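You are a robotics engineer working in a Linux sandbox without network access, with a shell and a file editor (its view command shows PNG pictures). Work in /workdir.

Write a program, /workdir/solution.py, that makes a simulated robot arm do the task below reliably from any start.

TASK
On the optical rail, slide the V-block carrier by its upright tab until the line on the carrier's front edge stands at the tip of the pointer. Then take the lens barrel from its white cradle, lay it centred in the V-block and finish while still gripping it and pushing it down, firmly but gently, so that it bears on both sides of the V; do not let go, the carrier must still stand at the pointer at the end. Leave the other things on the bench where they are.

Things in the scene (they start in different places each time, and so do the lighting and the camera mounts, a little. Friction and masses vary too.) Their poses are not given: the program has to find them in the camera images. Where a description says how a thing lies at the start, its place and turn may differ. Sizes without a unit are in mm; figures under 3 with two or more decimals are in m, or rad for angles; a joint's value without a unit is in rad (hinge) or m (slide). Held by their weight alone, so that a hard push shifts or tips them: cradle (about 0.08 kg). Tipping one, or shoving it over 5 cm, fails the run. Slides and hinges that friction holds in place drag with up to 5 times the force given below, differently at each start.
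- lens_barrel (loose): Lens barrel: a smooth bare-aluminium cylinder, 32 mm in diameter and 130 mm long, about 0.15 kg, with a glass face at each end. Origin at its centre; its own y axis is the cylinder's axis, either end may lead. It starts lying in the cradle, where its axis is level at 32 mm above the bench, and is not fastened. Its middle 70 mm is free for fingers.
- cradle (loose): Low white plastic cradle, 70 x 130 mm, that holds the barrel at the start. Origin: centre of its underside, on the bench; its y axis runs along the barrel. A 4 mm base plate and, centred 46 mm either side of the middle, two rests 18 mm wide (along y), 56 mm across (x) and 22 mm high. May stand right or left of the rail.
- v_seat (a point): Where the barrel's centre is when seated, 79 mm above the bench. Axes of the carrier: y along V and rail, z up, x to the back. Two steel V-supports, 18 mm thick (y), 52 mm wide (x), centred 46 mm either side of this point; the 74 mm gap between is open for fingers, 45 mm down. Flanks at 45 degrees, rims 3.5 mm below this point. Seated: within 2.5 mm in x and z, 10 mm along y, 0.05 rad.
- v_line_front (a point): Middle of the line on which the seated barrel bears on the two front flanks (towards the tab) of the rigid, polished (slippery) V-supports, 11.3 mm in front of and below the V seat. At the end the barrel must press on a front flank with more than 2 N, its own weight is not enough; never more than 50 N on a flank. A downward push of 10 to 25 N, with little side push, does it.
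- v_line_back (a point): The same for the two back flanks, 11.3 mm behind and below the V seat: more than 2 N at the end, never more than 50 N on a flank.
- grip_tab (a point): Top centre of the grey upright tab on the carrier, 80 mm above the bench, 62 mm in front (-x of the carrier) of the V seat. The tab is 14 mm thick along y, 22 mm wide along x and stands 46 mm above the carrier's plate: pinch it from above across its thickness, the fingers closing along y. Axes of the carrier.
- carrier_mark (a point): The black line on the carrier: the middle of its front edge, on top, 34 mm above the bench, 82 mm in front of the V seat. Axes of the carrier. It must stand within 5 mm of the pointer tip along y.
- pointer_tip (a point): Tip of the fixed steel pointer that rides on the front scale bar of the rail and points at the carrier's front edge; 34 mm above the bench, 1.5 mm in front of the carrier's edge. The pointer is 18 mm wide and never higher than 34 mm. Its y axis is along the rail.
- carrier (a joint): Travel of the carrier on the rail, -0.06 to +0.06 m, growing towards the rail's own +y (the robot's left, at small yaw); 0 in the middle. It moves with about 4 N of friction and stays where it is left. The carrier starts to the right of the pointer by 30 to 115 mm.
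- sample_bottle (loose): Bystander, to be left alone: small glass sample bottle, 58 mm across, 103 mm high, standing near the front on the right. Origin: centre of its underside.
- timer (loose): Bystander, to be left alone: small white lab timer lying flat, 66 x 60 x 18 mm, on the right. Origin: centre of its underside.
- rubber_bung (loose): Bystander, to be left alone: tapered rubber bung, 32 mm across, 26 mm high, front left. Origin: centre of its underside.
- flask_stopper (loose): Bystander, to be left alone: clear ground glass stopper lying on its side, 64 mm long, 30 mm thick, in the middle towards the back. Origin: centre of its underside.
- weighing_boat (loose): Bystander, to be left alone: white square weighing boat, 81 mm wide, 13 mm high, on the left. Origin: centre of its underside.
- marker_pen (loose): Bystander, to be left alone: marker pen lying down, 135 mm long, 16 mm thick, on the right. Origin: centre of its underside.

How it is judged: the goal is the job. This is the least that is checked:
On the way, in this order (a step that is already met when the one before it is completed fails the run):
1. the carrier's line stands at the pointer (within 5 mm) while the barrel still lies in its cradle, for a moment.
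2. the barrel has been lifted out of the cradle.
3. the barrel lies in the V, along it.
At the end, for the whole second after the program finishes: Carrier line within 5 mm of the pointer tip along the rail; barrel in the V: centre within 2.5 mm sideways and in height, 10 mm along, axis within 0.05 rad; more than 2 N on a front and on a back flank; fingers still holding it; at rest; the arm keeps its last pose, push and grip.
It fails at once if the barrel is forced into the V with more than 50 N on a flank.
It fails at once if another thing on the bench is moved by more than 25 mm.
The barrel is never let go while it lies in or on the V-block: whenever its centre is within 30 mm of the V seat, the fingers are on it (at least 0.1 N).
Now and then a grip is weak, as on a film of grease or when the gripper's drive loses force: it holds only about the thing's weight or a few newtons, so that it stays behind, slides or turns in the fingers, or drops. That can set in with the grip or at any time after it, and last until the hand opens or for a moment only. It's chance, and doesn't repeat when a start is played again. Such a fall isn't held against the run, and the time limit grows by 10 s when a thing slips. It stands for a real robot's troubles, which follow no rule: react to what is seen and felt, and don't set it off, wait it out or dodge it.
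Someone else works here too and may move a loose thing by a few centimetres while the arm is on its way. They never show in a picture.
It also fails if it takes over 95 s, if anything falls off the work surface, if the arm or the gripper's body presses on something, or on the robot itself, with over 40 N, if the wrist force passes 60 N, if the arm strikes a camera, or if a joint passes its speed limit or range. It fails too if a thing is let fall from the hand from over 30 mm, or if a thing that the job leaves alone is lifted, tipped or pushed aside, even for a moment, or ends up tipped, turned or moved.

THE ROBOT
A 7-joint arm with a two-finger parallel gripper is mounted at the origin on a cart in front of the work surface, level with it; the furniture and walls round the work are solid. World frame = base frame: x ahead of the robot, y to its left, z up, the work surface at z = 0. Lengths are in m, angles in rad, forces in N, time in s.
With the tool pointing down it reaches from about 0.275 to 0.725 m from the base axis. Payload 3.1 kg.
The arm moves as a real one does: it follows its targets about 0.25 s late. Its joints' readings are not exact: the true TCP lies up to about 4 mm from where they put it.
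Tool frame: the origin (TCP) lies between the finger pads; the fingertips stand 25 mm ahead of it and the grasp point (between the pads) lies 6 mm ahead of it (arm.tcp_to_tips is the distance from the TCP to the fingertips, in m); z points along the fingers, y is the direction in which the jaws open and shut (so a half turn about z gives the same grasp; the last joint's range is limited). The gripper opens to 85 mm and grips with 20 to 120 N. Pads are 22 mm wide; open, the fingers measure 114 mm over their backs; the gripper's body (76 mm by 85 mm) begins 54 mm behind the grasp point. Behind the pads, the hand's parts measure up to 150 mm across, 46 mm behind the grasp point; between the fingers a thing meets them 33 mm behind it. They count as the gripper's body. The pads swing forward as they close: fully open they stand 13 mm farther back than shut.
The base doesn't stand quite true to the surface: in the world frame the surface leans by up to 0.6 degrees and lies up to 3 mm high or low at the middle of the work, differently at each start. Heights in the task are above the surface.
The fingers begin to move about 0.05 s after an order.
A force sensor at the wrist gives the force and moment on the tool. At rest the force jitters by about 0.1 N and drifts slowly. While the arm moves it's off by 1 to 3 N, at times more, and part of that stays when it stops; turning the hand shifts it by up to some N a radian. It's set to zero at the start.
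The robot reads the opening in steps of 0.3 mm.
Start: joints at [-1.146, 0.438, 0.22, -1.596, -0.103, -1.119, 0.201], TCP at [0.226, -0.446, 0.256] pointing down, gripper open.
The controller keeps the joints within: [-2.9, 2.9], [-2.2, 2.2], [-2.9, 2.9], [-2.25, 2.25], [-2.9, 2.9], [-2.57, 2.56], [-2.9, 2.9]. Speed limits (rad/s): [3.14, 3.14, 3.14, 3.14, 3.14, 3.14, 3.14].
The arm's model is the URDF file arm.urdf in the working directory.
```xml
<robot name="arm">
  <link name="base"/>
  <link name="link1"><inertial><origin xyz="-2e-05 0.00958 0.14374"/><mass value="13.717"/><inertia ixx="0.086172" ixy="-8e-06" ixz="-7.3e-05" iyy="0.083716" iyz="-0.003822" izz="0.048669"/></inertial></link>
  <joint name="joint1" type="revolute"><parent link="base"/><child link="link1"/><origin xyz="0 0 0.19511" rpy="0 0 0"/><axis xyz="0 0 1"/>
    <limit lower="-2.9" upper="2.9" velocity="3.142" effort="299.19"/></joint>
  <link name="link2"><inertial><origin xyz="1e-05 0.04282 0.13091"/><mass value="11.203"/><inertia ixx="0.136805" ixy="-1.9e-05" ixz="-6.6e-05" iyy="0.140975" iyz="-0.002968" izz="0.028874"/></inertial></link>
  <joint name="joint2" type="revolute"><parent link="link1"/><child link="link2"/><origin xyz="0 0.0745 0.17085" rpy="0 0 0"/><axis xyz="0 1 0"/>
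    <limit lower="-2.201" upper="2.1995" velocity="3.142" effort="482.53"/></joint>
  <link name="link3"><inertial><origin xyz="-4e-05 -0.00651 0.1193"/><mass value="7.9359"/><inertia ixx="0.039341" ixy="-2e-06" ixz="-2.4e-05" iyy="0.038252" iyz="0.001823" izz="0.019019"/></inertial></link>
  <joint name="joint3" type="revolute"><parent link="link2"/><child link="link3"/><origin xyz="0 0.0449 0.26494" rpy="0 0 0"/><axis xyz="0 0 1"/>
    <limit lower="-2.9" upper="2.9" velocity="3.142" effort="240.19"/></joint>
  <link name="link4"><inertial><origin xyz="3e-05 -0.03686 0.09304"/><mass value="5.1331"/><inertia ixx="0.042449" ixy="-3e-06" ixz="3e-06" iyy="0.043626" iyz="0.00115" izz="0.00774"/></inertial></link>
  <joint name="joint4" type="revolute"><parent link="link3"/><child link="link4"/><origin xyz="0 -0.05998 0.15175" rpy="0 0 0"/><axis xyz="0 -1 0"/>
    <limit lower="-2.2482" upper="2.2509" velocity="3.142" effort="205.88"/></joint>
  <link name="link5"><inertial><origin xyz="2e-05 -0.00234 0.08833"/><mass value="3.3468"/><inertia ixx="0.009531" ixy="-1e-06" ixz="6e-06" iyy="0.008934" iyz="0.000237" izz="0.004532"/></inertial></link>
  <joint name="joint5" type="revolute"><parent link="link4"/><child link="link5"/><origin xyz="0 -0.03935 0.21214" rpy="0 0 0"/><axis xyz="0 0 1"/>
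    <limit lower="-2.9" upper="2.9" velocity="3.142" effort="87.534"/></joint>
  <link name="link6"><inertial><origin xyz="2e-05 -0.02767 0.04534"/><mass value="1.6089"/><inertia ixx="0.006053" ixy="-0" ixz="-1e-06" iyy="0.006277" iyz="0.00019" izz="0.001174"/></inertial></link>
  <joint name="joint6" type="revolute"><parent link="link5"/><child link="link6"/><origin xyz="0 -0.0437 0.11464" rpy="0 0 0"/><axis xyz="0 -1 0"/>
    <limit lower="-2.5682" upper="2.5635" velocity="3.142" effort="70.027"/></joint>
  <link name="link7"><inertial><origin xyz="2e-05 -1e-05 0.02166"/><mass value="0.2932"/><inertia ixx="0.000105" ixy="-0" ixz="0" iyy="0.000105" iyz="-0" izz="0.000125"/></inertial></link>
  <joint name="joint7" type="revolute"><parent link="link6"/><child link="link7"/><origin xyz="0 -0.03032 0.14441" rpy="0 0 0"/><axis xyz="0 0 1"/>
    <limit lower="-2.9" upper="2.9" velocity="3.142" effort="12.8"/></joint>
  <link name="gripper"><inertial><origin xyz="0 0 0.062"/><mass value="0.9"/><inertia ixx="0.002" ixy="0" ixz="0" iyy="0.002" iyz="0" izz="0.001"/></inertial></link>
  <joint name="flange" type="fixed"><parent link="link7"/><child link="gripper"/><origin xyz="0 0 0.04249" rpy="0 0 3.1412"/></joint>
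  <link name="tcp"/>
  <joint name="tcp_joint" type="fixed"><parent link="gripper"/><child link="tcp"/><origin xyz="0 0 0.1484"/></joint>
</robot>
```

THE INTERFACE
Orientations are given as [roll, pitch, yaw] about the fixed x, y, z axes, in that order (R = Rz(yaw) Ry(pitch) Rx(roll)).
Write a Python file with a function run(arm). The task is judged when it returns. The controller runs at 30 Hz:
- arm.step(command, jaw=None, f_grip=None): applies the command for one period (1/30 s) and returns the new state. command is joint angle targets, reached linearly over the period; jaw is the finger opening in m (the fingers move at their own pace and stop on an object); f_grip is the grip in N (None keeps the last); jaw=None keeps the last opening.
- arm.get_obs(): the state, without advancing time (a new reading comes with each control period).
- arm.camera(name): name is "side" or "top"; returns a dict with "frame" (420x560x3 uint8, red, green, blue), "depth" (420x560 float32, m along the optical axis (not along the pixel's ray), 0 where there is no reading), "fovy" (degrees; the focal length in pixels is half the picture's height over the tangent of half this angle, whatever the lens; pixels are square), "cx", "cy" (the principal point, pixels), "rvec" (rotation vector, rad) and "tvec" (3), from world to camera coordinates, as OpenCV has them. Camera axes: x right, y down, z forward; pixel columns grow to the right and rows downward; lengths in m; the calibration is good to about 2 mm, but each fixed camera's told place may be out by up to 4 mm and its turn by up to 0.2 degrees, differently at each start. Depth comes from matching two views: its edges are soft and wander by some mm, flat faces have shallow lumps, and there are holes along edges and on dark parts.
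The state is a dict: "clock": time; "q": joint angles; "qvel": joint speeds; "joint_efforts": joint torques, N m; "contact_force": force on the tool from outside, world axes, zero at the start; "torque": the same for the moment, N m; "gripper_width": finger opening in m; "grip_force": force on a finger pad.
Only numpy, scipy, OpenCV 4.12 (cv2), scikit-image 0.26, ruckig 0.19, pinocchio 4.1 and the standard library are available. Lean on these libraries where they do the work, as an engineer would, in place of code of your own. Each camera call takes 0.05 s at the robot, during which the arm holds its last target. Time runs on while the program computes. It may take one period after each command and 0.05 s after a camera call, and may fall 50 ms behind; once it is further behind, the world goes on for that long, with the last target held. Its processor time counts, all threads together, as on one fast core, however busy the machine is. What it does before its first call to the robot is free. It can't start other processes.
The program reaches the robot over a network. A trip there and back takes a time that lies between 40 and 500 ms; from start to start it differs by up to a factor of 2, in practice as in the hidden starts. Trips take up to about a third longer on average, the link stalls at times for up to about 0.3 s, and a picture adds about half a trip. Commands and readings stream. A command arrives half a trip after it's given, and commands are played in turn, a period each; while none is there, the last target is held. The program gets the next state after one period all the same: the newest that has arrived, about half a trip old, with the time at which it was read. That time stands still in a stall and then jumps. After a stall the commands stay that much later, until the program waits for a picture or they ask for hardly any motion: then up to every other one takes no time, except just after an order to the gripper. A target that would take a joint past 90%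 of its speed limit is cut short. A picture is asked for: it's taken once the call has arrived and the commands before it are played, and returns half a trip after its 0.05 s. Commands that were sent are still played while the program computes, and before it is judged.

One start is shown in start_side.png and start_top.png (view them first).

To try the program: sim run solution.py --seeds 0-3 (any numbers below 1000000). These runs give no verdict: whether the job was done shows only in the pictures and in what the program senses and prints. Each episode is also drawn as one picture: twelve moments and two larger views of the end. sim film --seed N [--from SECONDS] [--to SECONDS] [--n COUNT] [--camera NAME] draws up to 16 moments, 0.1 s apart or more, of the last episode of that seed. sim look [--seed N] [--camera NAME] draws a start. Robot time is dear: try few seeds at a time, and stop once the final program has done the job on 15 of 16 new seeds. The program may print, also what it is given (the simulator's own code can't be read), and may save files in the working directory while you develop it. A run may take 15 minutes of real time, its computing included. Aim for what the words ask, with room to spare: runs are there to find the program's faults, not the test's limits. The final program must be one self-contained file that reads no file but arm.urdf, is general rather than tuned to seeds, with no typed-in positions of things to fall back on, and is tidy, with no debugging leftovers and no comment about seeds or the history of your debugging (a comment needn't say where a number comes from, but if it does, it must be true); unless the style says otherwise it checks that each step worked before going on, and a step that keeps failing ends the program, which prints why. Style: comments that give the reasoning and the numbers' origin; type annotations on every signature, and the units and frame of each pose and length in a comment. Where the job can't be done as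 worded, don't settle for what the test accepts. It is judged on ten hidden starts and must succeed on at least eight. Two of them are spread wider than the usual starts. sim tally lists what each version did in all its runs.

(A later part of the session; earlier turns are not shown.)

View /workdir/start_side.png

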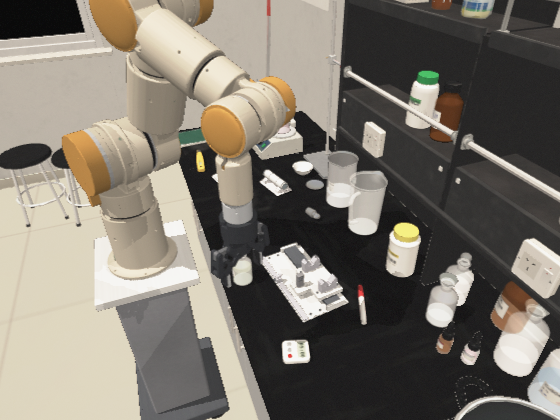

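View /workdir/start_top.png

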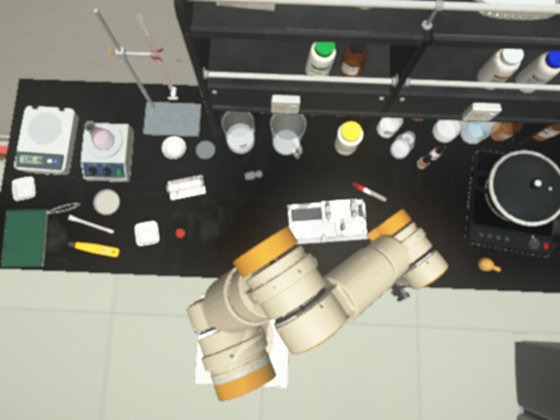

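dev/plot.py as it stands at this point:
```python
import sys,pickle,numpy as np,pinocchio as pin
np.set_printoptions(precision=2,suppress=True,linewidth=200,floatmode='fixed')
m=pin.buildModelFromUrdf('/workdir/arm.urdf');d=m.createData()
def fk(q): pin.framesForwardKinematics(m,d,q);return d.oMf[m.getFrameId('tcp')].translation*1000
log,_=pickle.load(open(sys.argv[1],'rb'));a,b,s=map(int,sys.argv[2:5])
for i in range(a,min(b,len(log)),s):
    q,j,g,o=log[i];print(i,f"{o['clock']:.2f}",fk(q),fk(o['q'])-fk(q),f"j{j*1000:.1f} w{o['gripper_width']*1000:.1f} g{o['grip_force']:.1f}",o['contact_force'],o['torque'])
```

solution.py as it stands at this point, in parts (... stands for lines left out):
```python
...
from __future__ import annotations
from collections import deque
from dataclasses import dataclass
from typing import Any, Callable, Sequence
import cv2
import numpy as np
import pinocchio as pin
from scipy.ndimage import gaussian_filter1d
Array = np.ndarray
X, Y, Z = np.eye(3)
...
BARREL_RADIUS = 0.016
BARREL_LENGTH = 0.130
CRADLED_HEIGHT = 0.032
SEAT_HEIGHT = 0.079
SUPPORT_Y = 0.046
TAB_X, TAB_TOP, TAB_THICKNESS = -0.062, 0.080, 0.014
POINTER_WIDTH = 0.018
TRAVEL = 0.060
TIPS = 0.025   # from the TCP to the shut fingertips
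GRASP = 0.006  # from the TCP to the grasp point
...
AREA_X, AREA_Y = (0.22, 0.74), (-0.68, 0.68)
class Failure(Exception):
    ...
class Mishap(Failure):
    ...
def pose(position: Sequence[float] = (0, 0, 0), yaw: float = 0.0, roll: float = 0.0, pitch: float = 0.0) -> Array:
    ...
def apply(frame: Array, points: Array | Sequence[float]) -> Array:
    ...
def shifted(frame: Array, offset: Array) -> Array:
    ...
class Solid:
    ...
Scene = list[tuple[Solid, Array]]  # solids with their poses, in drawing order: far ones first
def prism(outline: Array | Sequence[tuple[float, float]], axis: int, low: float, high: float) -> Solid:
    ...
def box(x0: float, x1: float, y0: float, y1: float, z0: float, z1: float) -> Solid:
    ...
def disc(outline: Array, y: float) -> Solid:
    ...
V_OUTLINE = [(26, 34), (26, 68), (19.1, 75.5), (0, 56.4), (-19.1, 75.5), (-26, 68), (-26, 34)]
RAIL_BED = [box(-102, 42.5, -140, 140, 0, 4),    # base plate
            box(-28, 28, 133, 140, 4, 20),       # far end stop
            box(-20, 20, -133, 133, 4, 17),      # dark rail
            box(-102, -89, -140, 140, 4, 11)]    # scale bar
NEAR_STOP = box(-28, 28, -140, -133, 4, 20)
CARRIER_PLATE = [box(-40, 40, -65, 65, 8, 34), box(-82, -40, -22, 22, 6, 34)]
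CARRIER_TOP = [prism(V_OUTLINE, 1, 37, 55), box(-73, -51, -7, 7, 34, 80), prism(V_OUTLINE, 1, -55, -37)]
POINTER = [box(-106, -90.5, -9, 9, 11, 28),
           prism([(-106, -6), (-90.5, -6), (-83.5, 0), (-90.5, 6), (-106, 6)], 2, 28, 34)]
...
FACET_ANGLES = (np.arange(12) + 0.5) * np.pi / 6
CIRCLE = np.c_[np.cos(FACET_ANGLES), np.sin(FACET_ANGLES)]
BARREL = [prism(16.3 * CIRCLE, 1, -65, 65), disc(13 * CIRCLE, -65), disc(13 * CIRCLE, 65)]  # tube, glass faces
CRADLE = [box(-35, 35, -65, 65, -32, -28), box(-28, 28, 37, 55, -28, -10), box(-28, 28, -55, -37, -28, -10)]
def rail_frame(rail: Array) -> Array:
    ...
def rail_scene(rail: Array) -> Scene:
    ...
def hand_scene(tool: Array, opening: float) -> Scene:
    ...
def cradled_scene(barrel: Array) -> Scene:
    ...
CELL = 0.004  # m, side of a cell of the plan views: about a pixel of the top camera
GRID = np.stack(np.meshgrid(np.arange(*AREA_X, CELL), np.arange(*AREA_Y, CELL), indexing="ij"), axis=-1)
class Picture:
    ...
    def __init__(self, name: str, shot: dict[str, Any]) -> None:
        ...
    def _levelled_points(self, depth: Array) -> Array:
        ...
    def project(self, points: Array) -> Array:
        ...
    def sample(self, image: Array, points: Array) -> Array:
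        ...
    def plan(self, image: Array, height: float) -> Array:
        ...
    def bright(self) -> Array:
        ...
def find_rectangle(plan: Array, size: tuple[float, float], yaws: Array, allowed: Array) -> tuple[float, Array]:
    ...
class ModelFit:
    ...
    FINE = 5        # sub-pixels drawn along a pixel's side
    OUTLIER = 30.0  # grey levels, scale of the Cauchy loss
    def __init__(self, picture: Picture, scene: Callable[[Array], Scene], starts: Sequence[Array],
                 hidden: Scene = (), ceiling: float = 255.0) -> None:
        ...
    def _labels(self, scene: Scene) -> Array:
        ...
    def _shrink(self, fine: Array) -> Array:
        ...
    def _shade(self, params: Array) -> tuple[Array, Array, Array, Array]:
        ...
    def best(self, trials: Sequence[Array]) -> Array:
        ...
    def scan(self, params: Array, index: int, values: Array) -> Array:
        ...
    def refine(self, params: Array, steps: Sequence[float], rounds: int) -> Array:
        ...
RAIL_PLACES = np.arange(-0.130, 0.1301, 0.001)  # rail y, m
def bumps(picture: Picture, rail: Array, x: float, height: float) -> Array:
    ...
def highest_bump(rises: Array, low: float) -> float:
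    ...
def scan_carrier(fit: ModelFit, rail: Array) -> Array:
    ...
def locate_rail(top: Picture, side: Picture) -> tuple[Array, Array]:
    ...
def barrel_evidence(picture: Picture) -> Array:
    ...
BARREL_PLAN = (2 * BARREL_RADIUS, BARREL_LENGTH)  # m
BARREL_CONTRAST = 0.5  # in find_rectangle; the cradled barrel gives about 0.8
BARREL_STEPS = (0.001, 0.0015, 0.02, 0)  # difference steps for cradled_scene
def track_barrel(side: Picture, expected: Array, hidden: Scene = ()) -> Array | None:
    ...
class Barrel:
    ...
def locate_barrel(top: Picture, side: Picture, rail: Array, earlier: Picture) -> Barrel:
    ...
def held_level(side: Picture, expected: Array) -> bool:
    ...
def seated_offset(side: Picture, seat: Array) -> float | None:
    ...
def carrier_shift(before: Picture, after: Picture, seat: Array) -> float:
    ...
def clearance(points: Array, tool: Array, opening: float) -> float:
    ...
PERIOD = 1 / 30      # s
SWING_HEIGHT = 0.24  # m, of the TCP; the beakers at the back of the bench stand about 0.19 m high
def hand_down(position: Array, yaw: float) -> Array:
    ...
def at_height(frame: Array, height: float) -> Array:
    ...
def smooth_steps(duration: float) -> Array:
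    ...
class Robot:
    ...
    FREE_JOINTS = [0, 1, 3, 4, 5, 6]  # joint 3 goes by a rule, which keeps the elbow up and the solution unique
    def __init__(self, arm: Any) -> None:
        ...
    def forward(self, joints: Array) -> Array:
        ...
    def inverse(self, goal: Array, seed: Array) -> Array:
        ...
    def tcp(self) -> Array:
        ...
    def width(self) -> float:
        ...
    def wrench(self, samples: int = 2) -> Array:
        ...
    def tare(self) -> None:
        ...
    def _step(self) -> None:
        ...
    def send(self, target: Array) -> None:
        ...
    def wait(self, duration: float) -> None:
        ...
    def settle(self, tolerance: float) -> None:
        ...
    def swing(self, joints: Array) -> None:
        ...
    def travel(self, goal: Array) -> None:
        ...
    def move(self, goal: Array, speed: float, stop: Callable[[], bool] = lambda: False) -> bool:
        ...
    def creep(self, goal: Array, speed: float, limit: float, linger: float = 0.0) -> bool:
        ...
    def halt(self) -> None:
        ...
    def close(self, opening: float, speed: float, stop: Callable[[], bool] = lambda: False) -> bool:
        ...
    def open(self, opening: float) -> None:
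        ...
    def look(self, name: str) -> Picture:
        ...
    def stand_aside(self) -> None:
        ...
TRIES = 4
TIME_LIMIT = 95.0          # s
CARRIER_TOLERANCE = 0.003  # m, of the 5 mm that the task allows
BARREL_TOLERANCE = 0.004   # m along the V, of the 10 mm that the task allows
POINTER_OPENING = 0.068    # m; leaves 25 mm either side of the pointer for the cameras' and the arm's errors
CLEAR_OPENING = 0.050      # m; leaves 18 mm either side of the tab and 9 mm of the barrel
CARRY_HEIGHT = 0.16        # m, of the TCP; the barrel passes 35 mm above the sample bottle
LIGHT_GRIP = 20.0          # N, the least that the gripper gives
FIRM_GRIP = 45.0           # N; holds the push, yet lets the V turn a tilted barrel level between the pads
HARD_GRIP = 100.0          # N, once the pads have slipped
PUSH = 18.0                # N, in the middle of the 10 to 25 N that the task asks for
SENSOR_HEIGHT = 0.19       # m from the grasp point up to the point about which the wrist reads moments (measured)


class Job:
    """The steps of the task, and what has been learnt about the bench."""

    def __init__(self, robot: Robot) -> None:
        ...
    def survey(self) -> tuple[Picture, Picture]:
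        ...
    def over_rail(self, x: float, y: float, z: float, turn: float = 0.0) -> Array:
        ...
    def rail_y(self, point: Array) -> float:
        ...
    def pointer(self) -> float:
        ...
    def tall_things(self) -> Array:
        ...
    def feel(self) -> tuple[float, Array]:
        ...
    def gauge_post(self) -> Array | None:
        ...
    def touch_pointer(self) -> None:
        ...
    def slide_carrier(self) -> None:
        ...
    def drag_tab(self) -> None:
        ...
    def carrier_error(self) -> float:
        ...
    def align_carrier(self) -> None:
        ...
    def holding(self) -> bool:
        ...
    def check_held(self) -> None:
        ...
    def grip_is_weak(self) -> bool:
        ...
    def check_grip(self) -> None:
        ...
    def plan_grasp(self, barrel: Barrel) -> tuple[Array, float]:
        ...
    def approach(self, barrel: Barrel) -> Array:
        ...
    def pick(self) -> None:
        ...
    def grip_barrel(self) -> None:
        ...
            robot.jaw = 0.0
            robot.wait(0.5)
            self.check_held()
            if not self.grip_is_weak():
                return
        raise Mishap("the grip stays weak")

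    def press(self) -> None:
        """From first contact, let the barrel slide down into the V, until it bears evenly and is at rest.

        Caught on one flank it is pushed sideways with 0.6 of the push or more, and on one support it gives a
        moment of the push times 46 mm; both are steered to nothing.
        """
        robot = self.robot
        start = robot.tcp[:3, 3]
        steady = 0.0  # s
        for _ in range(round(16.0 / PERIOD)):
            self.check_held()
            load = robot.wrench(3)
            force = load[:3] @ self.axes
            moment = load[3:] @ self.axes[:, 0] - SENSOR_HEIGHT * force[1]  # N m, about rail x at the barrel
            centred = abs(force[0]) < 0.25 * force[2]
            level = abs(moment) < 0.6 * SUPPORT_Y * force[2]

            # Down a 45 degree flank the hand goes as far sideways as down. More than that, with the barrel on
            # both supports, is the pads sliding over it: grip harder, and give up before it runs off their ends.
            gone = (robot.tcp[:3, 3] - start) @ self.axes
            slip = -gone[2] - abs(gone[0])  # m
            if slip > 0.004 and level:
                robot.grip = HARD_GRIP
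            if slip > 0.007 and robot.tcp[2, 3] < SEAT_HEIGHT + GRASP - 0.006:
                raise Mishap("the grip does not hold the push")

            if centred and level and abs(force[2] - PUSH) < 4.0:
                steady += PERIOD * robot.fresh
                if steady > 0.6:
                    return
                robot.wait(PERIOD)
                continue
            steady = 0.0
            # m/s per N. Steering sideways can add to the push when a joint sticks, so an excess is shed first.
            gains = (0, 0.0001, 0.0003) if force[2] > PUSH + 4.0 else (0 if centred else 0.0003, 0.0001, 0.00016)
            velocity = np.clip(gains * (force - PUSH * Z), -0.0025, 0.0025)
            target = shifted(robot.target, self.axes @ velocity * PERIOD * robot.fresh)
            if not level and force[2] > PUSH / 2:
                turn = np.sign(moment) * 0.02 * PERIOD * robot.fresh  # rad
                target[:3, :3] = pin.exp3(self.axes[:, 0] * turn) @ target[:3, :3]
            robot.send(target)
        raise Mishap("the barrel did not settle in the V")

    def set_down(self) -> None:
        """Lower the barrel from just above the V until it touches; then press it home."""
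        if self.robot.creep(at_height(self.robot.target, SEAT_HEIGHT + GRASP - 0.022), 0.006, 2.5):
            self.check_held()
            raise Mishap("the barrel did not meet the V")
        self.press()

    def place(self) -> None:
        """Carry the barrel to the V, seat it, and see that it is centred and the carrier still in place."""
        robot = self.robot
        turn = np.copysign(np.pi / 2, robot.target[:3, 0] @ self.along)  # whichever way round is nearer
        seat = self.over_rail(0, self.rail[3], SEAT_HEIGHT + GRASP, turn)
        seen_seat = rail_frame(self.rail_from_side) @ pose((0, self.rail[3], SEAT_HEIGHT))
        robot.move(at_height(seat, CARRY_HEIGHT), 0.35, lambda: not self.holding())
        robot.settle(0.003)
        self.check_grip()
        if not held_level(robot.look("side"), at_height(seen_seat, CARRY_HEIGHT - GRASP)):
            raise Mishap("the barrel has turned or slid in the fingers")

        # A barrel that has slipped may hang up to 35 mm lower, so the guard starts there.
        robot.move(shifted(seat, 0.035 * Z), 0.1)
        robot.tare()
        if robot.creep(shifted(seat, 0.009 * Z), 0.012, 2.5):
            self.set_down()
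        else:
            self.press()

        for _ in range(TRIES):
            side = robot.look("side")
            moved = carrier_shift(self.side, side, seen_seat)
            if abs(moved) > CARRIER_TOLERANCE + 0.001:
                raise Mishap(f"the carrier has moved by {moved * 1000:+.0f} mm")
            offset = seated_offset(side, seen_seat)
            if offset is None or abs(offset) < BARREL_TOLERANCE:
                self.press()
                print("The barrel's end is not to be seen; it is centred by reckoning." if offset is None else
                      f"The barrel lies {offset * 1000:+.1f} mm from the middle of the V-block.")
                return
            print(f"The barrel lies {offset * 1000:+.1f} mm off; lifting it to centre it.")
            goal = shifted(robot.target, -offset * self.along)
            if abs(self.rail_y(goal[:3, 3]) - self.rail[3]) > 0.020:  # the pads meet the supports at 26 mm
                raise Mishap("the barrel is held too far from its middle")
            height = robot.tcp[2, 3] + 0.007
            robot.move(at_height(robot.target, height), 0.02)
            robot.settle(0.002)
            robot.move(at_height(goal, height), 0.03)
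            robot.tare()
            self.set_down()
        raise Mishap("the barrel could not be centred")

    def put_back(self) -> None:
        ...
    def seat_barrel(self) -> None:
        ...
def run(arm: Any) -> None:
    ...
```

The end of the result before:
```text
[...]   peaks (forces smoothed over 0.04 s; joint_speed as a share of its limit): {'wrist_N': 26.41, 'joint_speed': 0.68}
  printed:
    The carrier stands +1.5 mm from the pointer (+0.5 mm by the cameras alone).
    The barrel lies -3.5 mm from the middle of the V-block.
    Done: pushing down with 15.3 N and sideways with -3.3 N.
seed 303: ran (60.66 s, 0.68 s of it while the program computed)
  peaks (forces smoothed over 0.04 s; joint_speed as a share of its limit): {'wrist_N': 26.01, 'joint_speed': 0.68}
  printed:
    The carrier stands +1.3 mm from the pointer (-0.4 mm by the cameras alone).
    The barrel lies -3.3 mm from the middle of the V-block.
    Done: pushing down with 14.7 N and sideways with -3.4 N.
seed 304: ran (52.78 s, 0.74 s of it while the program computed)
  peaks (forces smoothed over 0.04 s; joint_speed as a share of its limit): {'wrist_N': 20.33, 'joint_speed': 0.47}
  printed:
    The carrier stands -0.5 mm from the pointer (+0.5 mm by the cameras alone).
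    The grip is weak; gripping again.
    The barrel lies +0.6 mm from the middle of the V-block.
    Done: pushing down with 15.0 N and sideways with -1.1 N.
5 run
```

```bash
cd /workdir; sim run solution.py --seeds 305-310 | grep -v drawn
```

```text
seed 305: ran (67.43 s, 0.77 s of it while the program computed)
  peaks (forces smoothed over 0.04 s; joint_speed as a share of its limit): {'wrist_N': 25.82, 'joint_speed': 0.51}
  printed:
    The carrier stands +1.9 mm from the pointer (+0.4 mm by the cameras alone).
    Starting afresh: the barrel did not settle in the V.
    Stopped: there is no time or no place to grip the barrel afresh.
seed 306: ran (60.63 s, 0.74 s of it while the program computed)
  peaks (forces smoothed over 0.04 s; joint_speed as a share of its limit): {'wrist_N': 22.46, 'joint_speed': 0.47}
  printed:
    The carrier stands -0.6 mm from the pointer (-0.9 mm by the cameras alone).
    The barrel lies +0.8 mm from the middle of the V-block.
    Done: pushing down with 14.6 N and sideways with -3.2 N.
seed 307: ran (53.58 s, 0.91 s of it while the program computed)
  peaks (forces smoothed over 0.04 s; joint_speed as a share of its limit): {'wrist_N': 20.26, 'joint_speed': 0.46}
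  printed:
    The carrier stands -0.3 mm from the pointer (+1.5 mm by the cameras alone).
    The barrel lies -2.8 mm from the middle of the V-block.
    Done: pushing down with 21.2 N and sideways with -4.2 N.
seed 308: ran (54.52 s, 0.78 s of it while the program computed)
  peaks (forces smoothed over 0.04 s; joint_speed as a share of its limit): {'wrist_N': 16.09, 'joint_speed': 0.68}
  printed:
    The carrier stands -0.1 mm from the pointer (-1.0 mm by the cameras alone).
    The barrel lies -3.8 mm from the middle of the V-block.
    Done: pushing down with 17.9 N and sideways with -0.8 N.
seed 309: ran (58.2 s, 0.84 s of it while the program computed)
  peaks (forces smoothed over 0.04 s; joint_speed as a share of its limit): {'wrist_N': 24.17, 'joint_speed': 0.47}
  printed:
    The carrier stands -0.9 mm from the pointer (+1.1 mm by the cameras alone).
    The barrel lies +1.8 mm from the middle of the V-block.
    Done: pushing down with 14.9 N and sideways with -2.0 N.
seed 310: ran (49.88 s, 0.7 s of it while the program computed)
  peaks (forces smoothed over 0.04 s; joint_speed as a share of its limit): {'wrist_N': 18.85, 'joint_speed': 0.46}
  printed:
    The carrier stands -0.9 mm from the pointer (-0.0 mm by the cameras alone).
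    The barrel lies +2.5 mm from the middle of the V-block.
    Done: pushing down with 19.9 N and sideways with +2.0 N.
6 run
```

```bash
cd /workdir; sim run dev/x.py --seeds 305 | tee /tmp/o; f=$(grep -o 'data/r[0-9]*.pkl' /tmp/o); python - <<E
import pickle
log,pics=pickle.load(open('$f','rb'))
print([(n,i,round(log[i-1][3]['clock'],1)) for n,i,c in pics],len(log))
E
python dev/plot.py $f 1300 2100 8 | cut -c1-140
```

```text
seed 305: ran (65.37 s, 0.73 s of it while the program computed)
  peaks (forces smoothed over 0.04 s; joint_speed as a share of its limit): {'wrist_N': 25.4, 'joint_speed': 0.51}
  printed:
    The carrier stands +2.1 mm from the pointer (+0.3 mm by the cameras alone).
    The barrel lies -2.0 mm from the middle of the V-block.
    Done: pushing down with 16.0 N and sideways with -1.7 N.
    data/r4640395.pkl
seed 305 drawn, picture: /workdir/pics/film_72_305.png
1 run
[('top', 30, 1.0), ('side', 30, 1.0), ('top', 946, 32.1), ('side', 946, 32.1), ('side', 1047, 36.1), ('side', 1320, 45.4), ('side', 1852, 63.3)] 1870
1300 44.78 [492.56 184.12 160.00] [-10.82 -67.14   3.06] j0.0 w30.6 g44.6 [-3.24  4.70 -1.34] [0.08 0.01 0.08]
1308 45.05 [496.06 203.10 160.00] [ -4.92 -26.21   2.67] j0.0 w30.6 g44.6 [-0.80  3.87 -0.13] [0.12 0.02 0.08]
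1316 45.31 [496.15 203.61 160.00] [-1.10 -4.99  0.59] j0.0 w30.6 g44.6 [-1.12  3.54 -1.31] [0.08 0.02 0.06]
1324 45.71 [496.15 203.61 157.11] [-0.01 -0.69  2.99] j0.0 w30.6 g44.6 [-1.53  3.56 -1.34] [0.05 0.03 0.07]
1332 45.98 [496.15 203.61 135.16] [ 0.64 -0.22 21.92] j0.0 w30.6 g44.6 [-1.95  3.67 -0.84] [0.04 0.06 0.07]
1340 46.24 [496.15 203.61 120.23] [ 0.11 -0.01 16.62] j0.0 w30.6 g44.6 [-1.44  3.70 -0.98] [0.06 0.03 0.07]
1348 46.51 [496.15 203.61 120.00] [-0.19  0.04  2.75] j0.0 w30.6 g44.6 [-1.40  2.97 -1.11] [0.04 0.03 0.09]
1356 46.77 [496.15 203.61 120.00] [0.12 0.25 0.66] j0.0 w30.6 g44.6 [-1.62  3.09 -0.96] [0.05 0.02 0.06]
1364 47.04 [496.15 203.61 118.42] [0.01 0.20 1.73] j0.0 w30.6 g44.6 [-1.41  3.34 -1.07] [0.04 0.02 0.08]
1372 47.31 [496.15 203.61 115.27] [-0.05  0.21  3.21] j0.0 w30.6 g44.6 [-1.49  3.23 -0.95] [0.04 0.01 0.09]
1380 47.58 [496.15 203.61 112.12] [-0.10  0.22  3.37] j0.0 w30.6 g44.6 [-1.54  3.41 -1.21] [0.05 0.03 0.07]
1388 47.84 [496.15 203.61 108.97] [-0.10  0.27  3.43] j0.0 w30.6 g44.6 [-1.66  3.60 -1.03] [0.05 0.02 0.08]
1396 48.11 [496.15 203.61 105.82] [-0.11  0.30  3.43] j0.0 w30.6 g44.6 [-1.60  3.64 -1.34] [0.05 0.03 0.07]
1404 48.38 [496.15 203.61 102.67] [-0.12  0.34  3.43] j0.0 w30.6 g44.6 [-1.68  3.31 -1.24] [0.04 0.04 0.08]
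1412 48.64 [496.15 203.61  99.52] [-0.13  0.37  3.43] j0.0 w30.6 g44.6 [-1.66  3.34 -1.20] [0.04 0.01 0.08]
1420 48.91 [496.15 203.61  96.36] [-0.15  0.41  3.43] j0.0 w30.6 g44.6 [-1.59  3.49 -0.84] [0.04 0.02 0.07]
1428 49.17 [496.15 203.61  93.60] [-0.16  0.45  3.05] j0.0 w30.6 g44.6 [-1.69  3.50 -0.92] [0.05 0.01 0.08]
1436 49.44 [496.15 203.61  92.00] [-0.21  0.47  1.93] j0.0 w30.6 g44.6 [-1.45  3.41 -1.52] [0.04 0.02 0.07]
1444 49.71 [496.15 203.61  90.40] [ 0.03 -0.02  1.79] j0.0 w30.6 g44.6 [-1.50  3.41 -0.89] [ 0.04 -0.00  0.09]
1452 49.98 [496.15 203.61  88.80] [-0.25 -0.08  1.83] j0.0 w30.6 g44.9 [-3.80  3.64  2.70] [0.13 0.45 0.13]
1460 50.24 [495.56 203.54  90.26] [-0.27 -0.11 -0.34] j0.0 w30.6 g45.4 [-6.79  4.00  8.15] [0.24 1.05 0.12]
1468 50.51 [495.17 203.56  89.83] [-0.24 -0.29 -0.25] j0.0 w30.6 g45.2 [-5.88  4.21  6.03] [0.23 0.82 0.12]
1476 50.77 [494.84 203.58  89.35] [-0.32 -0.43 -0.18] j0.0 w30.6 g45.2 [-5.66  3.92  5.37] [0.18 0.77 0.11]
1484 51.04 [494.51 203.59  88.87] [-0.29 -0.51 -0.01] j0.0 w30.6 g45.2 [-6.15  4.02  6.37] [0.25 0.90 0.11]
1492 51.31 [494.13 203.60  88.43] [-0.13 -0.59  0.19] j0.0 w30.6 g45.4 [-6.42  3.91  7.86] [0.20 0.94 0.13]
1500 51.58 [493.70 203.62  88.11] [ 0.21 -0.62  0.37] j0.0 w30.6 g45.9 [-7.43  4.41 12.48] [0.27 1.11 0.19]
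1508 51.84 [493.22 203.65  87.98] [ 0.62 -0.65  0.38] j0.0 w30.6 g46.3 [-7.74  4.67 16.75] [0.36 1.22 0.25]
1516 52.11 [492.71 203.69  88.03] [ 1.05 -0.70  0.23] j0.0 w30.6 g46.7 [-7.60  5.01 20.54] [0.40 1.19 0.33]
1524 52.38 [492.65 203.74  88.44] [ 1.09 -0.76 -0.22] j0.0 w30.6 g47.1 [-7.14  5.32 24.54] [0.44 1.09 0.34]
1532 52.64 [492.65 203.80  89.07] [ 1.09 -0.81 -0.86] j0.0 w30.6 g47.1 [-6.89  5.51 25.15] [0.45 1.07 0.35]
1540 52.91 [492.65 203.85  89.72] [ 1.09 -0.87 -1.51] j0.0 w30.6 g47.1 [-6.90  5.31 24.63] [0.46 1.07 0.35]
1548 53.17 [492.65 203.91  90.37] [ 1.09 -0.93 -2.15] j0.0 w30.6 g47.1 [-7.06  5.50 25.04] [0.45 1.07 0.35]
1556 53.44 [492.65 203.97  91.02] [ 1.09 -0.98 -2.81] j0.0 w30.6 g47.1 [-6.80  5.33 24.86] [0.44 1.08 0.35]
1564 53.71 [492.65 204.03  91.61] [ 1.08 -1.04 -3.34] j0.0 w30.6 g46.5 [-5.68  5.37 17.91] [0.39 0.81 0.34]
1572 53.98 [492.65 204.03  91.61] [ 1.07 -1.05 -3.30] j0.0 w30.6 g46.0 [-4.87  4.95 13.68] [0.37 0.64 0.34]
1580 54.24 [492.64 204.04  91.57] [ 1.06 -1.06 -3.24] j0.0 w30.6 g45.9 [-3.77  5.22 11.72] [0.46 0.43 0.35]
1588 54.51 [492.64 204.10  91.36] [ 1.07 -1.12 -3.03] j0.0 w30.6 g45.9 [-3.83  5.28 12.11] [0.45 0.43 0.33]
1596 54.77 [492.64 204.15  91.16] [ 1.06 -1.17 -2.83] j0.0 w30.6 g45.9 [-3.66  5.45 12.00] [0.45 0.44 0.34]
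1604 55.04 [492.64 204.21  90.95] [ 1.07 -1.23 -2.62] j0.0 w30.6 g45.9 [-3.93  5.38 11.86] [0.45 0.43 0.35]
1612 55.31 [492.64 204.26  90.75] [ 1.06 -1.28 -2.42] j0.0 w30.6 g45.9 [-3.59  5.15 11.89] [0.46 0.45 0.34]
1620 55.58 [492.64 204.32  90.54] [ 1.06 -1.34 -2.21] j0.0 w30.6 g45.9 [-3.76  5.51 12.08] [0.43 0.43 0.34]
1628 55.84 [492.64 204.37  90.33] [ 1.07 -1.39 -2.01] j0.0 w30.6 g45.9 [-3.92  5.36 12.10] [0.46 0.44 0.33]
1636 56.11 [492.64 204.43  90.13] [ 1.07 -1.45 -1.80] j0.0 w30.6 g45.9 [-3.80  5.26 12.06] [0.45 0.44 0.33]
1644 56.38 [492.64 204.49  89.92] [ 1.07 -1.51 -1.59] j0.0 w30.6 g45.9 [-3.89  5.30 11.91] [0.45 0.46 0.34]
1652 56.64 [492.64 204.54  89.71] [ 1.07 -1.56 -1.38] j0.0 w30.6 g45.9 [-3.91  5.41 11.93] [0.44 0.45 0.33]
1660 56.91 [492.64 204.60  89.51] [ 1.07 -1.62 -1.18] j0.0 w30.6 g45.9 [-3.79  5.48 12.01] [0.46 0.42 0.34]
1668 57.17 [492.64 204.65  89.30] [ 1.07 -1.67 -0.97] j0.0 w30.6 g45.9 [-3.75  5.21 12.03] [0.45 0.45 0.36]
1676 57.44 [492.63 204.71  89.09] [ 1.07 -1.72 -0.76] j0.0 w30.6 g45.9 [-4.01  5.23 12.02] [0.43 0.44 0.38]
1684 57.71 [492.63 204.76  88.88] [ 1.07 -1.78 -0.55] j0.0 w30.6 g45.9 [-3.95  5.41 12.00] [0.43 0.43 0.39]
1692 57.98 [492.63 204.82  88.68] [ 1.07 -1.84 -0.35] j0.0 w30.6 g45.9 [-3.76  5.30 11.93] [0.44 0.43 0.40]
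1700 58.24 [492.63 204.87  88.47] [ 1.07 -1.89 -0.14] j0.0 w30.6 g45.9 [-3.87  5.13 11.91] [0.45 0.43 0.41]
1708 58.51 [492.63 204.93  88.26] [ 1.08 -1.95  0.07] j0.0 w30.6 g45.9 [-3.77  5.22 11.85] [0.44 0.44 0.41]
1716 58.77 [492.63 204.98  88.05] [ 1.08 -2.00  0.28] j0.0 w30.6 g45.9 [-3.85  5.28 11.89] [0.45 0.44 0.43]
1724 59.04 [492.63 205.01  87.95] [ 1.07 -2.03  0.38] j0.0 w30.6 g45.9 [-3.86  5.30 11.89] [0.44 0.44 0.44]
1732 59.31 [492.63 205.03  87.85] [ 1.09 -2.05  0.47] j0.0 w30.6 g46.0 [-5.23  4.97 12.86] [0.44 0.74 0.39]
1740 59.58 [492.31 205.08  87.69] [ 1.41 -2.11  0.63] j0.0 w30.6 g46.0 [-5.64  5.31 12.93] [0.45 0.76 0.45]
1748 59.84 [491.97 205.13  87.54] [ 1.76 -2.15  0.77] j0.0 w30.6 g46.1 [-6.63  4.88 14.17] [0.37 0.96 0.46]
1756 60.11 [491.58 205.17  87.50] [ 2.15 -2.19  0.78] j0.0 w30.6 g46.6 [-6.18  4.91 18.46] [0.38 0.94 0.47]
1764 60.37 [491.58 205.19  87.58] [ 2.13 -2.21  0.66] j0.0 w30.6 g46.9 [-6.61  5.54 21.95] [0.51 1.03 0.47]
1772 60.64 [491.58 205.26  88.02] [ 2.14 -2.28  0.22] j0.0 w30.6 g46.9 [-6.38  5.56 22.23] [0.50 1.00 0.47]
1780 60.91 [491.58 205.32  88.46] [ 2.14 -2.35 -0.23] j0.0 w30.6 g46.9 [-6.18  5.81 22.48] [0.49 1.00 0.47]
1788 61.17 [491.58 205.38  88.91] [ 2.14 -2.41 -0.68] j0.0 w30.6 g46.9 [-6.57  5.61 22.30] [0.51 1.00 0.47]
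1796 61.44 [491.58 205.45  89.36] [ 2.14 -2.47 -1.12] j0.0 w30.6 g46.9 [-6.48  5.62 22.58] [0.51 1.00 0.48]
1804 61.71 [491.57 205.52  89.80] [ 2.14 -2.54 -1.57] j0.0 w30.6 g46.9 [-6.64  5.56 22.17] [0.50 1.00 0.46]
1812 61.98 [491.57 205.58  90.25] [ 2.14 -2.60 -2.02] j0.0 w30.6 g46.9 [-6.36  5.75 22.37] [0.50 1.01 0.48]
1820 62.24 [491.57 205.65  90.70] [ 2.14 -2.68 -2.47] j0.0 w30.6 g46.9 [-6.66  5.83 22.45] [0.50 0.99 0.47]
1828 62.51 [491.57 205.72  91.14] [ 2.13 -2.74 -2.90] j0.0 w30.6 g46.9 [-5.71  6.20 21.46] [0.56 0.81 0.46]
1836 62.77 [491.57 205.77  91.37] [ 2.12 -2.80 -3.12] j0.0 w30.6 g46.8 [-4.29  6.60 20.31] [0.66 0.57 0.46]
1844 63.04 [491.57 205.77  91.37] [ 2.11 -2.80 -3.08] j0.0 w30.6 g46.3 [-3.04  6.59 15.10] [0.71 0.30 0.45]
1852 63.44 [491.57 205.77  91.37] [ 2.11 -2.80 -3.07] j0.0 w30.6 g46.2 [-3.07  6.66 14.81] [0.69 0.28 0.46]
1860 63.71 [491.57 205.77  91.37] [ 2.11 -2.80 -3.07] j0.0 w30.6 g46.2 [-2.81  6.74 15.09] [0.69 0.28 0.46]
1868 63.98 [491.57 205.77  91.37] [ 2.11 -2.80 -3.07] j0.0 w30.6 g46.2 [-3.13  6.86 14.86] [0.68 0.29 0.46]
```

```bash
cd /workdir/dev; python - <<'E'
def rep(a,b):
    global s
    assert s.count(a)==1,a
    s=s.replace(a,b)
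s=open('p3_task.py').read()
rep("PUSH = 18.0                # N, in the middle","PUSH = 17.5                # N, in the middle")
rep("    def press(self) -> None:","    def press(self, lenient: bool = False) -> None:")
rep('''        moment of the push times 46 mm; both are steered to nothing.
''','''        moment of the push times 46 mm; both are steered to nothing. A sticking joint lets go in jumps of 10 N
        and more, so after an overshoot or 8 s, or if `lenient`, a wider band of forces will do.
''')
rep('''        for _ in range(round(16.0 / PERIOD)):
            self.check_held()''','''        for elapsed in np.arange(0.0, 20.0, PERIOD):
            self.check_held()''')
rep('''            centred = abs(force[0]) < 0.25 * force[2]
''','''            lenient = lenient or force[2] > PUSH + 4.0 or elapsed > 8.0
            band, side_share = (6.0, 0.3) if lenient else (4.0, 0.25)  # N, and a share of the push
            centred = abs(force[0]) < side_share * force[2]
''')
rep("abs(force[2] - PUSH) < 4.0:","abs(force[2] - PUSH) < band:")
rep("if force[2] > PUSH + 4.0 else (0 if","if force[2] > PUSH + band else (0 if")
rep('''                self.press()
                print("The barrel's end''','''                self.press(lenient=True)
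                print("The barrel's end''')
open('p3_task.py','w').write(s)
E
cat p1_vision.py p2_robot.py p3_task.py > sol.py; cp sol.py ../solution.py; awk 'length>120' sol.py; cd ..; sim run solution.py --seeds 305 | grep -v drawn;  sim run solution.py --seeds 400-404 | grep -v drawn
```

```text
seed 305: ran (56.43 s, 0.78 s of it while the program computed)
  peaks (forces smoothed over 0.04 s; joint_speed as a share of its limit): {'wrist_N': 25.55, 'joint_speed': 0.51}
  printed:
    The carrier stands +2.1 mm from the pointer (+0.3 mm by the cameras alone).
    The barrel lies -2.1 mm from the middle of the V-block.
    Done: pushing down with 14.1 N and sideways with -3.1 N.
1 run
seed 400: ran (57.54 s, 0.8 s of it while the program computed)
  peaks (forces smoothed over 0.04 s; joint_speed as a share of its limit): {'wrist_N': 27.53, 'joint_speed': 0.64}
  printed:
    The carrier stands +0.7 mm from the pointer (+5.0 mm by the cameras alone).
    The barrel lies -0.8 mm from the middle of the V-block.
    Done: pushing down with 15.7 N and sideways with -3.7 N.
seed 401: ran (55.72 s, 0.72 s of it while the program computed)
  peaks (forces smoothed over 0.04 s; joint_speed as a share of its limit): {'wrist_N': 17.29, 'joint_speed': 0.47}
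  printed:
    The carrier stands -0.2 mm from the pointer (-0.7 mm by the cameras alone).
    The barrel lies -1.0 mm from the middle of the V-block.
    Done: pushing down with 18.0 N and sideways with +3.2 N.
seed 402: ran (60.51 s, 0.68 s of it while the program computed)
  peaks (forces smoothed over 0.04 s; joint_speed as a share of its limit): {'wrist_N': 17.62, 'joint_speed': 0.69}
  printed:
    The carrier stands -1.0 mm from the pointer (-2.9 mm by the cameras alone).
    The barrel lies -5.0 mm off; lifting it to centre it.
    The barrel lies +0.1 mm from the middle of the V-block.
    Done: pushing down with 16.4 N and sideways with -0.2 N.
seed 403: ran (61.46 s, 0.78 s of it while the program computed)
  peaks (forces smoothed over 0.04 s; joint_speed as a share of its limit): {'wrist_N': 18.1, 'joint_speed': 0.64}
  printed:
    The carrier stands +0.5 mm from the pointer (-1.4 mm by the cameras alone).
    The barrel lies -6.4 mm off; lifting it to centre it.
    The barrel lies +0.6 mm from the middle of the V-block.
    Done: pushing down with 19.4 N and sideways with -3.8 N.
seed 404: ran (51.77 s, 0.8 s of it while the program computed)
  peaks (forces smoothed over 0.04 s; joint_speed as a share of its limit): {'wrist_N': 26.14, 'joint_speed': 0.48}
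  printed:
    The carrier stands -0.5 mm from the pointer (+0.6 mm by the cameras alone).
    The barrel lies +3.2 mm from the middle of the V-block.
    Done: pushing down with 18.0 N and sideways with -2.0 N.
5 run
```

```bash
cd /workdir; sim run solution.py --seeds 405-410 | grep -v drawn
```

```text
seed 405: ran (54.78 s, 0.7 s of it while the program computed)
  peaks (forces smoothed over 0.04 s; joint_speed as a share of its limit): {'wrist_N': 17.9, 'joint_speed': 0.63}
  printed:
    The carrier stands -0.7 mm from the pointer (+0.0 mm by the cameras alone).
    The barrel lies -2.1 mm from the middle of the V-block.
    Done: pushing down with 19.8 N and sideways with +0.2 N.
seed 406: ran (55.81 s, 0.82 s of it while the program computed)
  peaks (forces smoothed over 0.04 s; joint_speed as a share of its limit): {'wrist_N': 23.5, 'joint_speed': 0.46}
  printed:
    The carrier stands +0.7 mm from the pointer (-0.7 mm by the cameras alone).
    The barrel lies +1.5 mm from the middle of the V-block.
    Done: pushing down with 15.0 N and sideways with -3.0 N.
seed 407: ran (70.28 s, 1.21 s of it while the program computed)
  peaks (forces smoothed over 0.04 s; joint_speed as a share of its limit): {'wrist_N': 20.96, 'joint_speed': 0.46}
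  printed:
    The carrier stands -0.1 mm from the pointer (-0.9 mm by the cameras alone).
    The grip is weak; gripping again.
    Starting afresh: the grip stays weak.
    The barrel lies +2.5 mm from the middle of the V-block.
    Done: pushing down with 22.0 N and sideways with -3.4 N.
seed 408: ran (55.44 s, 0.79 s of it while the program computed)
  peaks (forces smoothed over 0.04 s; joint_speed as a share of its limit): {'wrist_N': 22.02, 'joint_speed': 0.47}
  printed:
    The carrier stands -0.9 mm from the pointer (+0.7 mm by the cameras alone).
    The barrel lies +0.4 mm from the middle of the V-block.
    Done: pushing down with 22.9 N and sideways with -1.5 N.
seed 409: ran (53.39 s, 0.81 s of it while the program computed)
  peaks (forces smoothed over 0.04 s; joint_speed as a share of its limit): {'wrist_N': 20.75, 'joint_speed': 0.47}
  printed:
    The carrier stands +0.3 mm from the pointer (+0.8 mm by the cameras alone).
    The barrel lies +1.8 mm from the middle of the V-block.
    Done: pushing down with 21.1 N and sideways with +2.7 N.
seed 410: ran (50.54 s, 0.78 s of it while the program computed)
  peaks (forces smoothed over 0.04 s; joint_speed as a share of its limit): {'wrist_N': 18.78, 'joint_speed': 0.46}
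  printed:
    The carrier stands +0.3 mm from the pointer (+1.7 mm by the cameras alone).
    The barrel lies -2.3 mm from the middle of the V-block.
    Done: pushing down with 19.7 N and sideways with -3.0 N.
6 run
```

```bash
cd /workdir; python - <<'E'
import pickle,glob,os
for f in sorted(glob.glob('data/r*.pkl'),key=os.path.getmtime)[6:]:
    log,pics=pickle.load(open(f,'rb'))
    for i in range(1,len(log)-30):
        if log[i][1]==0 and log[i-1][1]>0:
            print(f,[round(log[i+k][3]['grip_force']) for k in range(0,22,2)],[round(log[i+k][3]['gripper_width']*1e3) for k in (0,6,14)])
E
sim film --seed 407 --from 36 --to 48 --n 12
```

```text
data/r1682379.pkl [25, 45, 45, 45, 45, 45, 45, 45, 45, 45, 45] [31, 31, 31]
data/r6842236.pkl [43, 45, 45, 45, 45, 45, 45, 45, 45, 45, 45] [31, 31, 31]
data/r2201674.pkl [44, 45, 45, 45, 45, 45, 45, 45, 45, 45, 45] [31, 31, 31]
data/r1798462.pkl [24, 45, 44, 44, 44, 44, 44, 44, 44, 44, 44] [31, 31, 31]
data/r8789591.pkl [44, 45, 45, 45, 45, 45, 45, 45, 45, 45, 45] [31, 31, 31]
data/r8436256.pkl [43, 45, 45, 45, 45, 45, 45, 45, 45, 45, 45] [31, 31, 31]
data/r6553382.pkl [7, 44, 44, 45, 45, 35, 13, 12, 12, 12, 12] [32, 31, 32]
data/r2459551.pkl [44, 45, 45, 45, 45, 45, 45, 45, 45, 45, 45] [31, 31, 31]
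data/r2459551.pkl [0, 0, 0, 0, 0, 0, 0, 0, 0, 0, 0] [36, 19, 0]
data/r2459551.pkl [0, 13, 45, 45, 45, 7, 4, 3, 3, 3, 3] [35, 31, 32]
data/r9884690.pkl [31, 45, 44, 45, 45, 45, 45, 45, 45, 45, 45] [31, 31, 31]
data/r9074327.pkl [25, 45, 45, 45, 45, 45, 45, 45, 45, 45, 45] [31, 31, 31]
data/r9074327.pkl [0, 0, 0, 0, 0, 0, 0, 0, 0, 0, 0] [36, 23, 0]
data/r9074327.pkl [21, 45, 45, 45, 45, 45, 45, 45, 45, 45, 45] [31, 31, 31]
data/r3298859.pkl [44, 45, 45, 45, 45, 45, 45, 45, 45, 45, 45] [31, 31, 31]
data/r3298859.pkl [0, 0, 0, 45, 45, 45, 45, 45, 45, 45, 45] [34, 31, 31]
data/r4761040.pkl [44, 45, 45, 35, 15, 14, 14, 14, 14, 0, 0] [31, 31, 31]
data/r4761040.pkl [42, 45, 45, 45, 45, 45, 45, 45, 45, 45, 45] [31, 31, 31]
data/r495198.pkl [25, 45, 45, 45, 45, 45, 45, 45, 45, 45, 45] [31, 31, 31]
data/r495198.pkl [0, 0, 0, 0, 0, 0, 0, 0, 0, 0, 0] [36, 35, 0]
data/r495198.pkl [40, 43, 43, 43, 43, 43, 43, 43, 43, 43, 43] [31, 31, 31]
data/r755837.pkl [1, 43, 45, 45, 45, 45, 45, 45, 45, 45, 45] [34, 31, 31]
data/r8681527.pkl [22, 45, 45, 45, 45, 45, 45, 45, 45, 45, 45] [31, 31, 31]
data/r7842911.pkl [22, 45, 45, 45, 45, 45, 45, 45, 45, 45, 45] [31, 31, 31]
data/r9791004.pkl [14, 44, 44, 44, 44, 44, 44, 44, 44, 44, 44] [31, 31, 31]
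data/r8411987.pkl [44, 45, 45, 45, 45, 45, 45, 45, 45, 45, 45] [31, 31, 31]
data/r4640395.pkl [44, 45, 44, 44, 44, 44, 44, 44, 44, 44, 44] [31, 31, 31]
picture: /workdir/pics/part_3_407.png
```

```bash
cd /workdir; sim run solution.py --seeds 411-415; sim tally | tail -4
```

```text
seed 411: ran (60.57 s, 0.67 s of it while the program computed)
  peaks (forces smoothed over 0.04 s; joint_speed as a share of its limit): {'wrist_N': 15.16, 'joint_speed': 0.62}
  printed:
    The carrier stands -0.5 mm from the pointer (-1.5 mm by the cameras alone).
    The barrel lies -4.0 mm off; lifting it to centre it.
    The barrel lies -0.5 mm from the middle of the V-block.
    Done: pushing down with 15.3 N and sideways with -3.6 N.
seed 412: ran (54.12 s, 0.79 s of it while the program computed)
  peaks (forces smoothed over 0.04 s; joint_speed as a share of its limit): {'wrist_N': 22.0, 'joint_speed': 0.46}
  printed:
    The carrier stands -1.0 mm from the pointer (-0.8 mm by the cameras alone).
    The barrel lies +0.4 mm from the middle of the V-block.
    Done: pushing down with 20.3 N and sideways with -1.5 N.
seed 413: ran (55.63 s, 0.83 s of it while the program computed)
  peaks (forces smoothed over 0.04 s; joint_speed as a share of its limit): {'wrist_N': 23.97, 'joint_speed': 0.47}
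  printed:
    The carrier stands -0.1 mm from the pointer (+0.0 mm by the cameras alone).
    The barrel lies -1.0 mm from the middle of the V-block.
    Done: pushing down with 15.4 N and sideways with -4.0 N.
seed 414: ran (52.09 s, 0.78 s of it while the program computed)
  peaks (forces smoothed over 0.04 s; joint_speed as a share of its limit): {'wrist_N': 19.52, 'joint_speed': 0.46}
  printed:
    The carrier stands +0.5 mm from the pointer (+0.2 mm by the cameras alone).
    The barrel's end is not to be seen; it is centred by reckoning.
    Done: pushing down with 15.3 N and sideways with -2.0 N.
seed 415: ran (50.7 s, 0.76 s of it while the program computed)
  peaks (forces smoothed over 0.04 s; joint_speed as a share of its limit): {'wrist_N': 22.76, 'joint_speed': 0.46}
  printed:
    The carrier stands -1.1 mm from the pointer (+0.5 mm by the cameras alone).
    The barrel lies +0.3 mm from the middle of the V-block.
    Done: pushing down with 22.8 N and sideways with -4.4 N.
seed 411 drawn, picture: /workdir/pics/film_89_411.png
seed 412 drawn, picture: /workdir/pics/film_89_412.png
seed 413 drawn, picture: /workdir/pics/film_89_413.png
seed 414 drawn, picture: /workdir/pics/film_89_414.png
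seed 415 drawn, picture: /workdir/pics/film_89_415.png
5 run
version 21, dev/x.py: 1 runs, on seeds 204; peak wrist force 17 N, highest fall 0 mm, largest shift of a thing to be left alone 1 mm
version 22, dev/x.py: 2 runs, on seeds 204,305; peak wrist force 25 N, highest fall 0 mm, largest shift of a thing to be left alone 1 mm
version 23, solution.py: 11 runs, on seeds 300-310; peak wrist force 26 N, highest fall 0 mm, largest shift of a thing to be left alone 1 mm
version 24, solution.py as it stands: 17 runs, on seeds 305,400-415; peak wrist force 28 N, highest fall 0 mm, largest shift of a thing to be left alone 1 mm
```

View /workdir/pics/film_89_414.png

```bash
cd /workdir; cmp solution.py dev/sol.py; wc -l solution.py; grep -n -i "seed\|debug\|TODO" solution.py; python - <<'E'
import ast
t=ast.parse(open('solution.py').read())
for n in ast.walk(t):
    if isinstance(n,ast.FunctionDef):
        if n.returns is None or any(a.annotation is None and a.arg!='self' for a in n.args.args): print('unannotated',n.name)
names={n.id for n in ast.walk(t) if isinstance(n,ast.Name) and isinstance(n.ctx,ast.Load)}|{n.attr for n in ast.walk(t) if isinstance(n,ast.Attribute)}
for n in ast.walk(t):
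    if isinstance(n,(ast.FunctionDef,ast.ClassDef)) and n.name not in names: print('unused',n.name)
    if isinstance(n,ast.alias) and (n.asname or n.name) not in names: print('unused import',n.name)
for n in t.body:
    if isinstance(n,ast.Assign):
        for x in ast.walk(n.targets[0]):
            if isinstance(x,ast.Name) and x.id not in names: print('unused',x.id)
E
```

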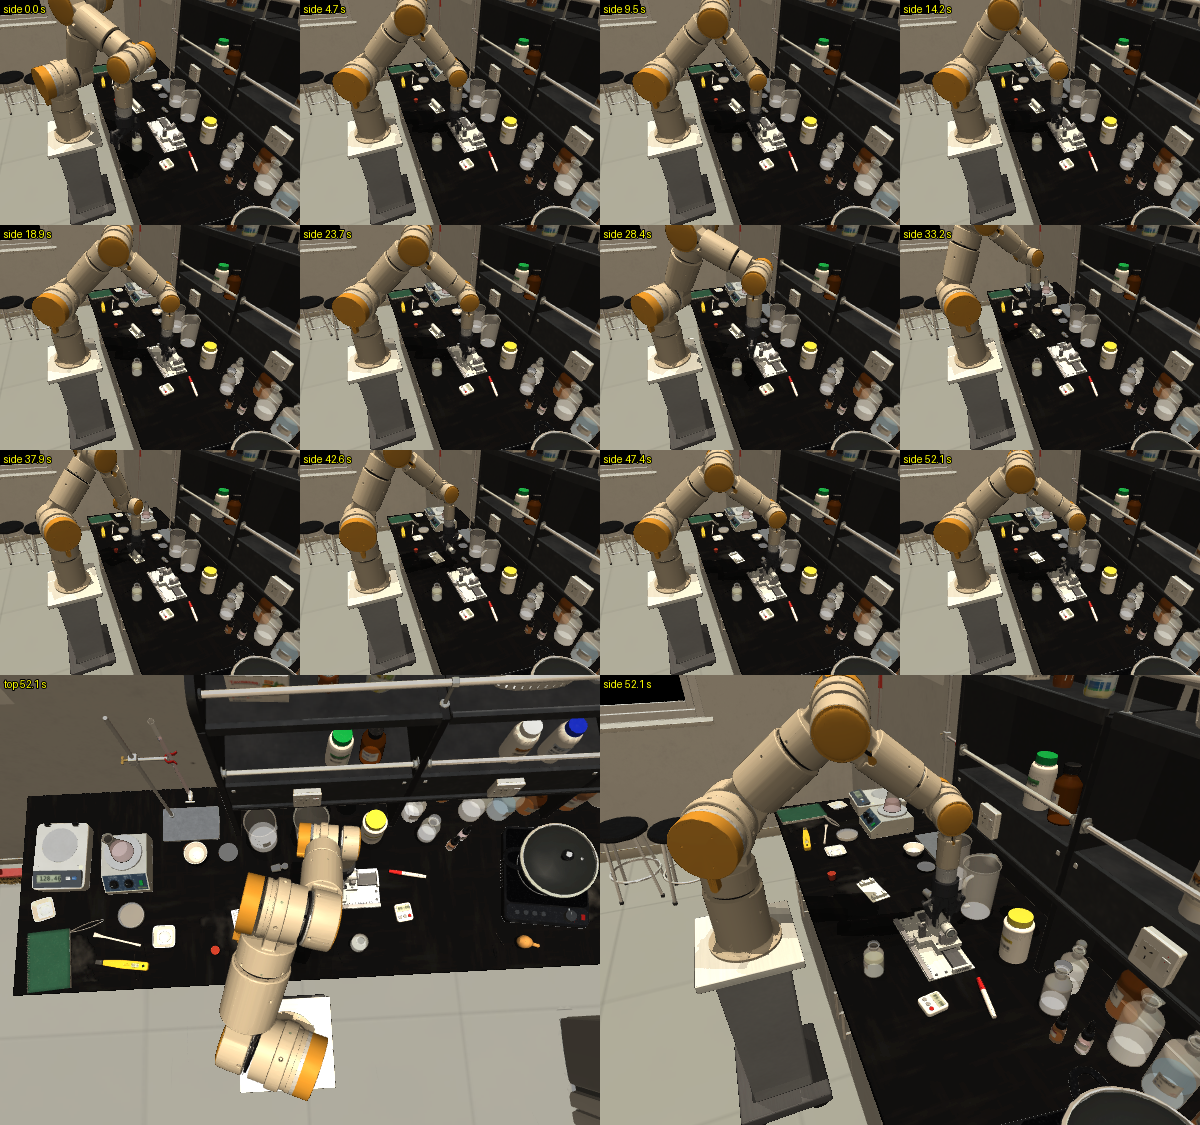

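```text
1162 solution.py
565:    def inverse(self, goal: Array, seed: Array) -> Array:
566:        """Joint angles (rad) near `seed` that give a tool pose."""
567:        joints = seed.copy()
639:        seed = self.home.copy()
640:        seed[0] = np.arctan2(goal[1, 3], goal[0, 3])
641:        seed[6] = seed[0] - np.arctan2(goal[1, 0], goal[0, 0])
642:        self.swing(self.inverse(at_height(goal, SWING_HEIGHT), seed))
unused run
unused import annotations
unused __init__
unused __init__
unused __init__
unused __init__
unused X
```

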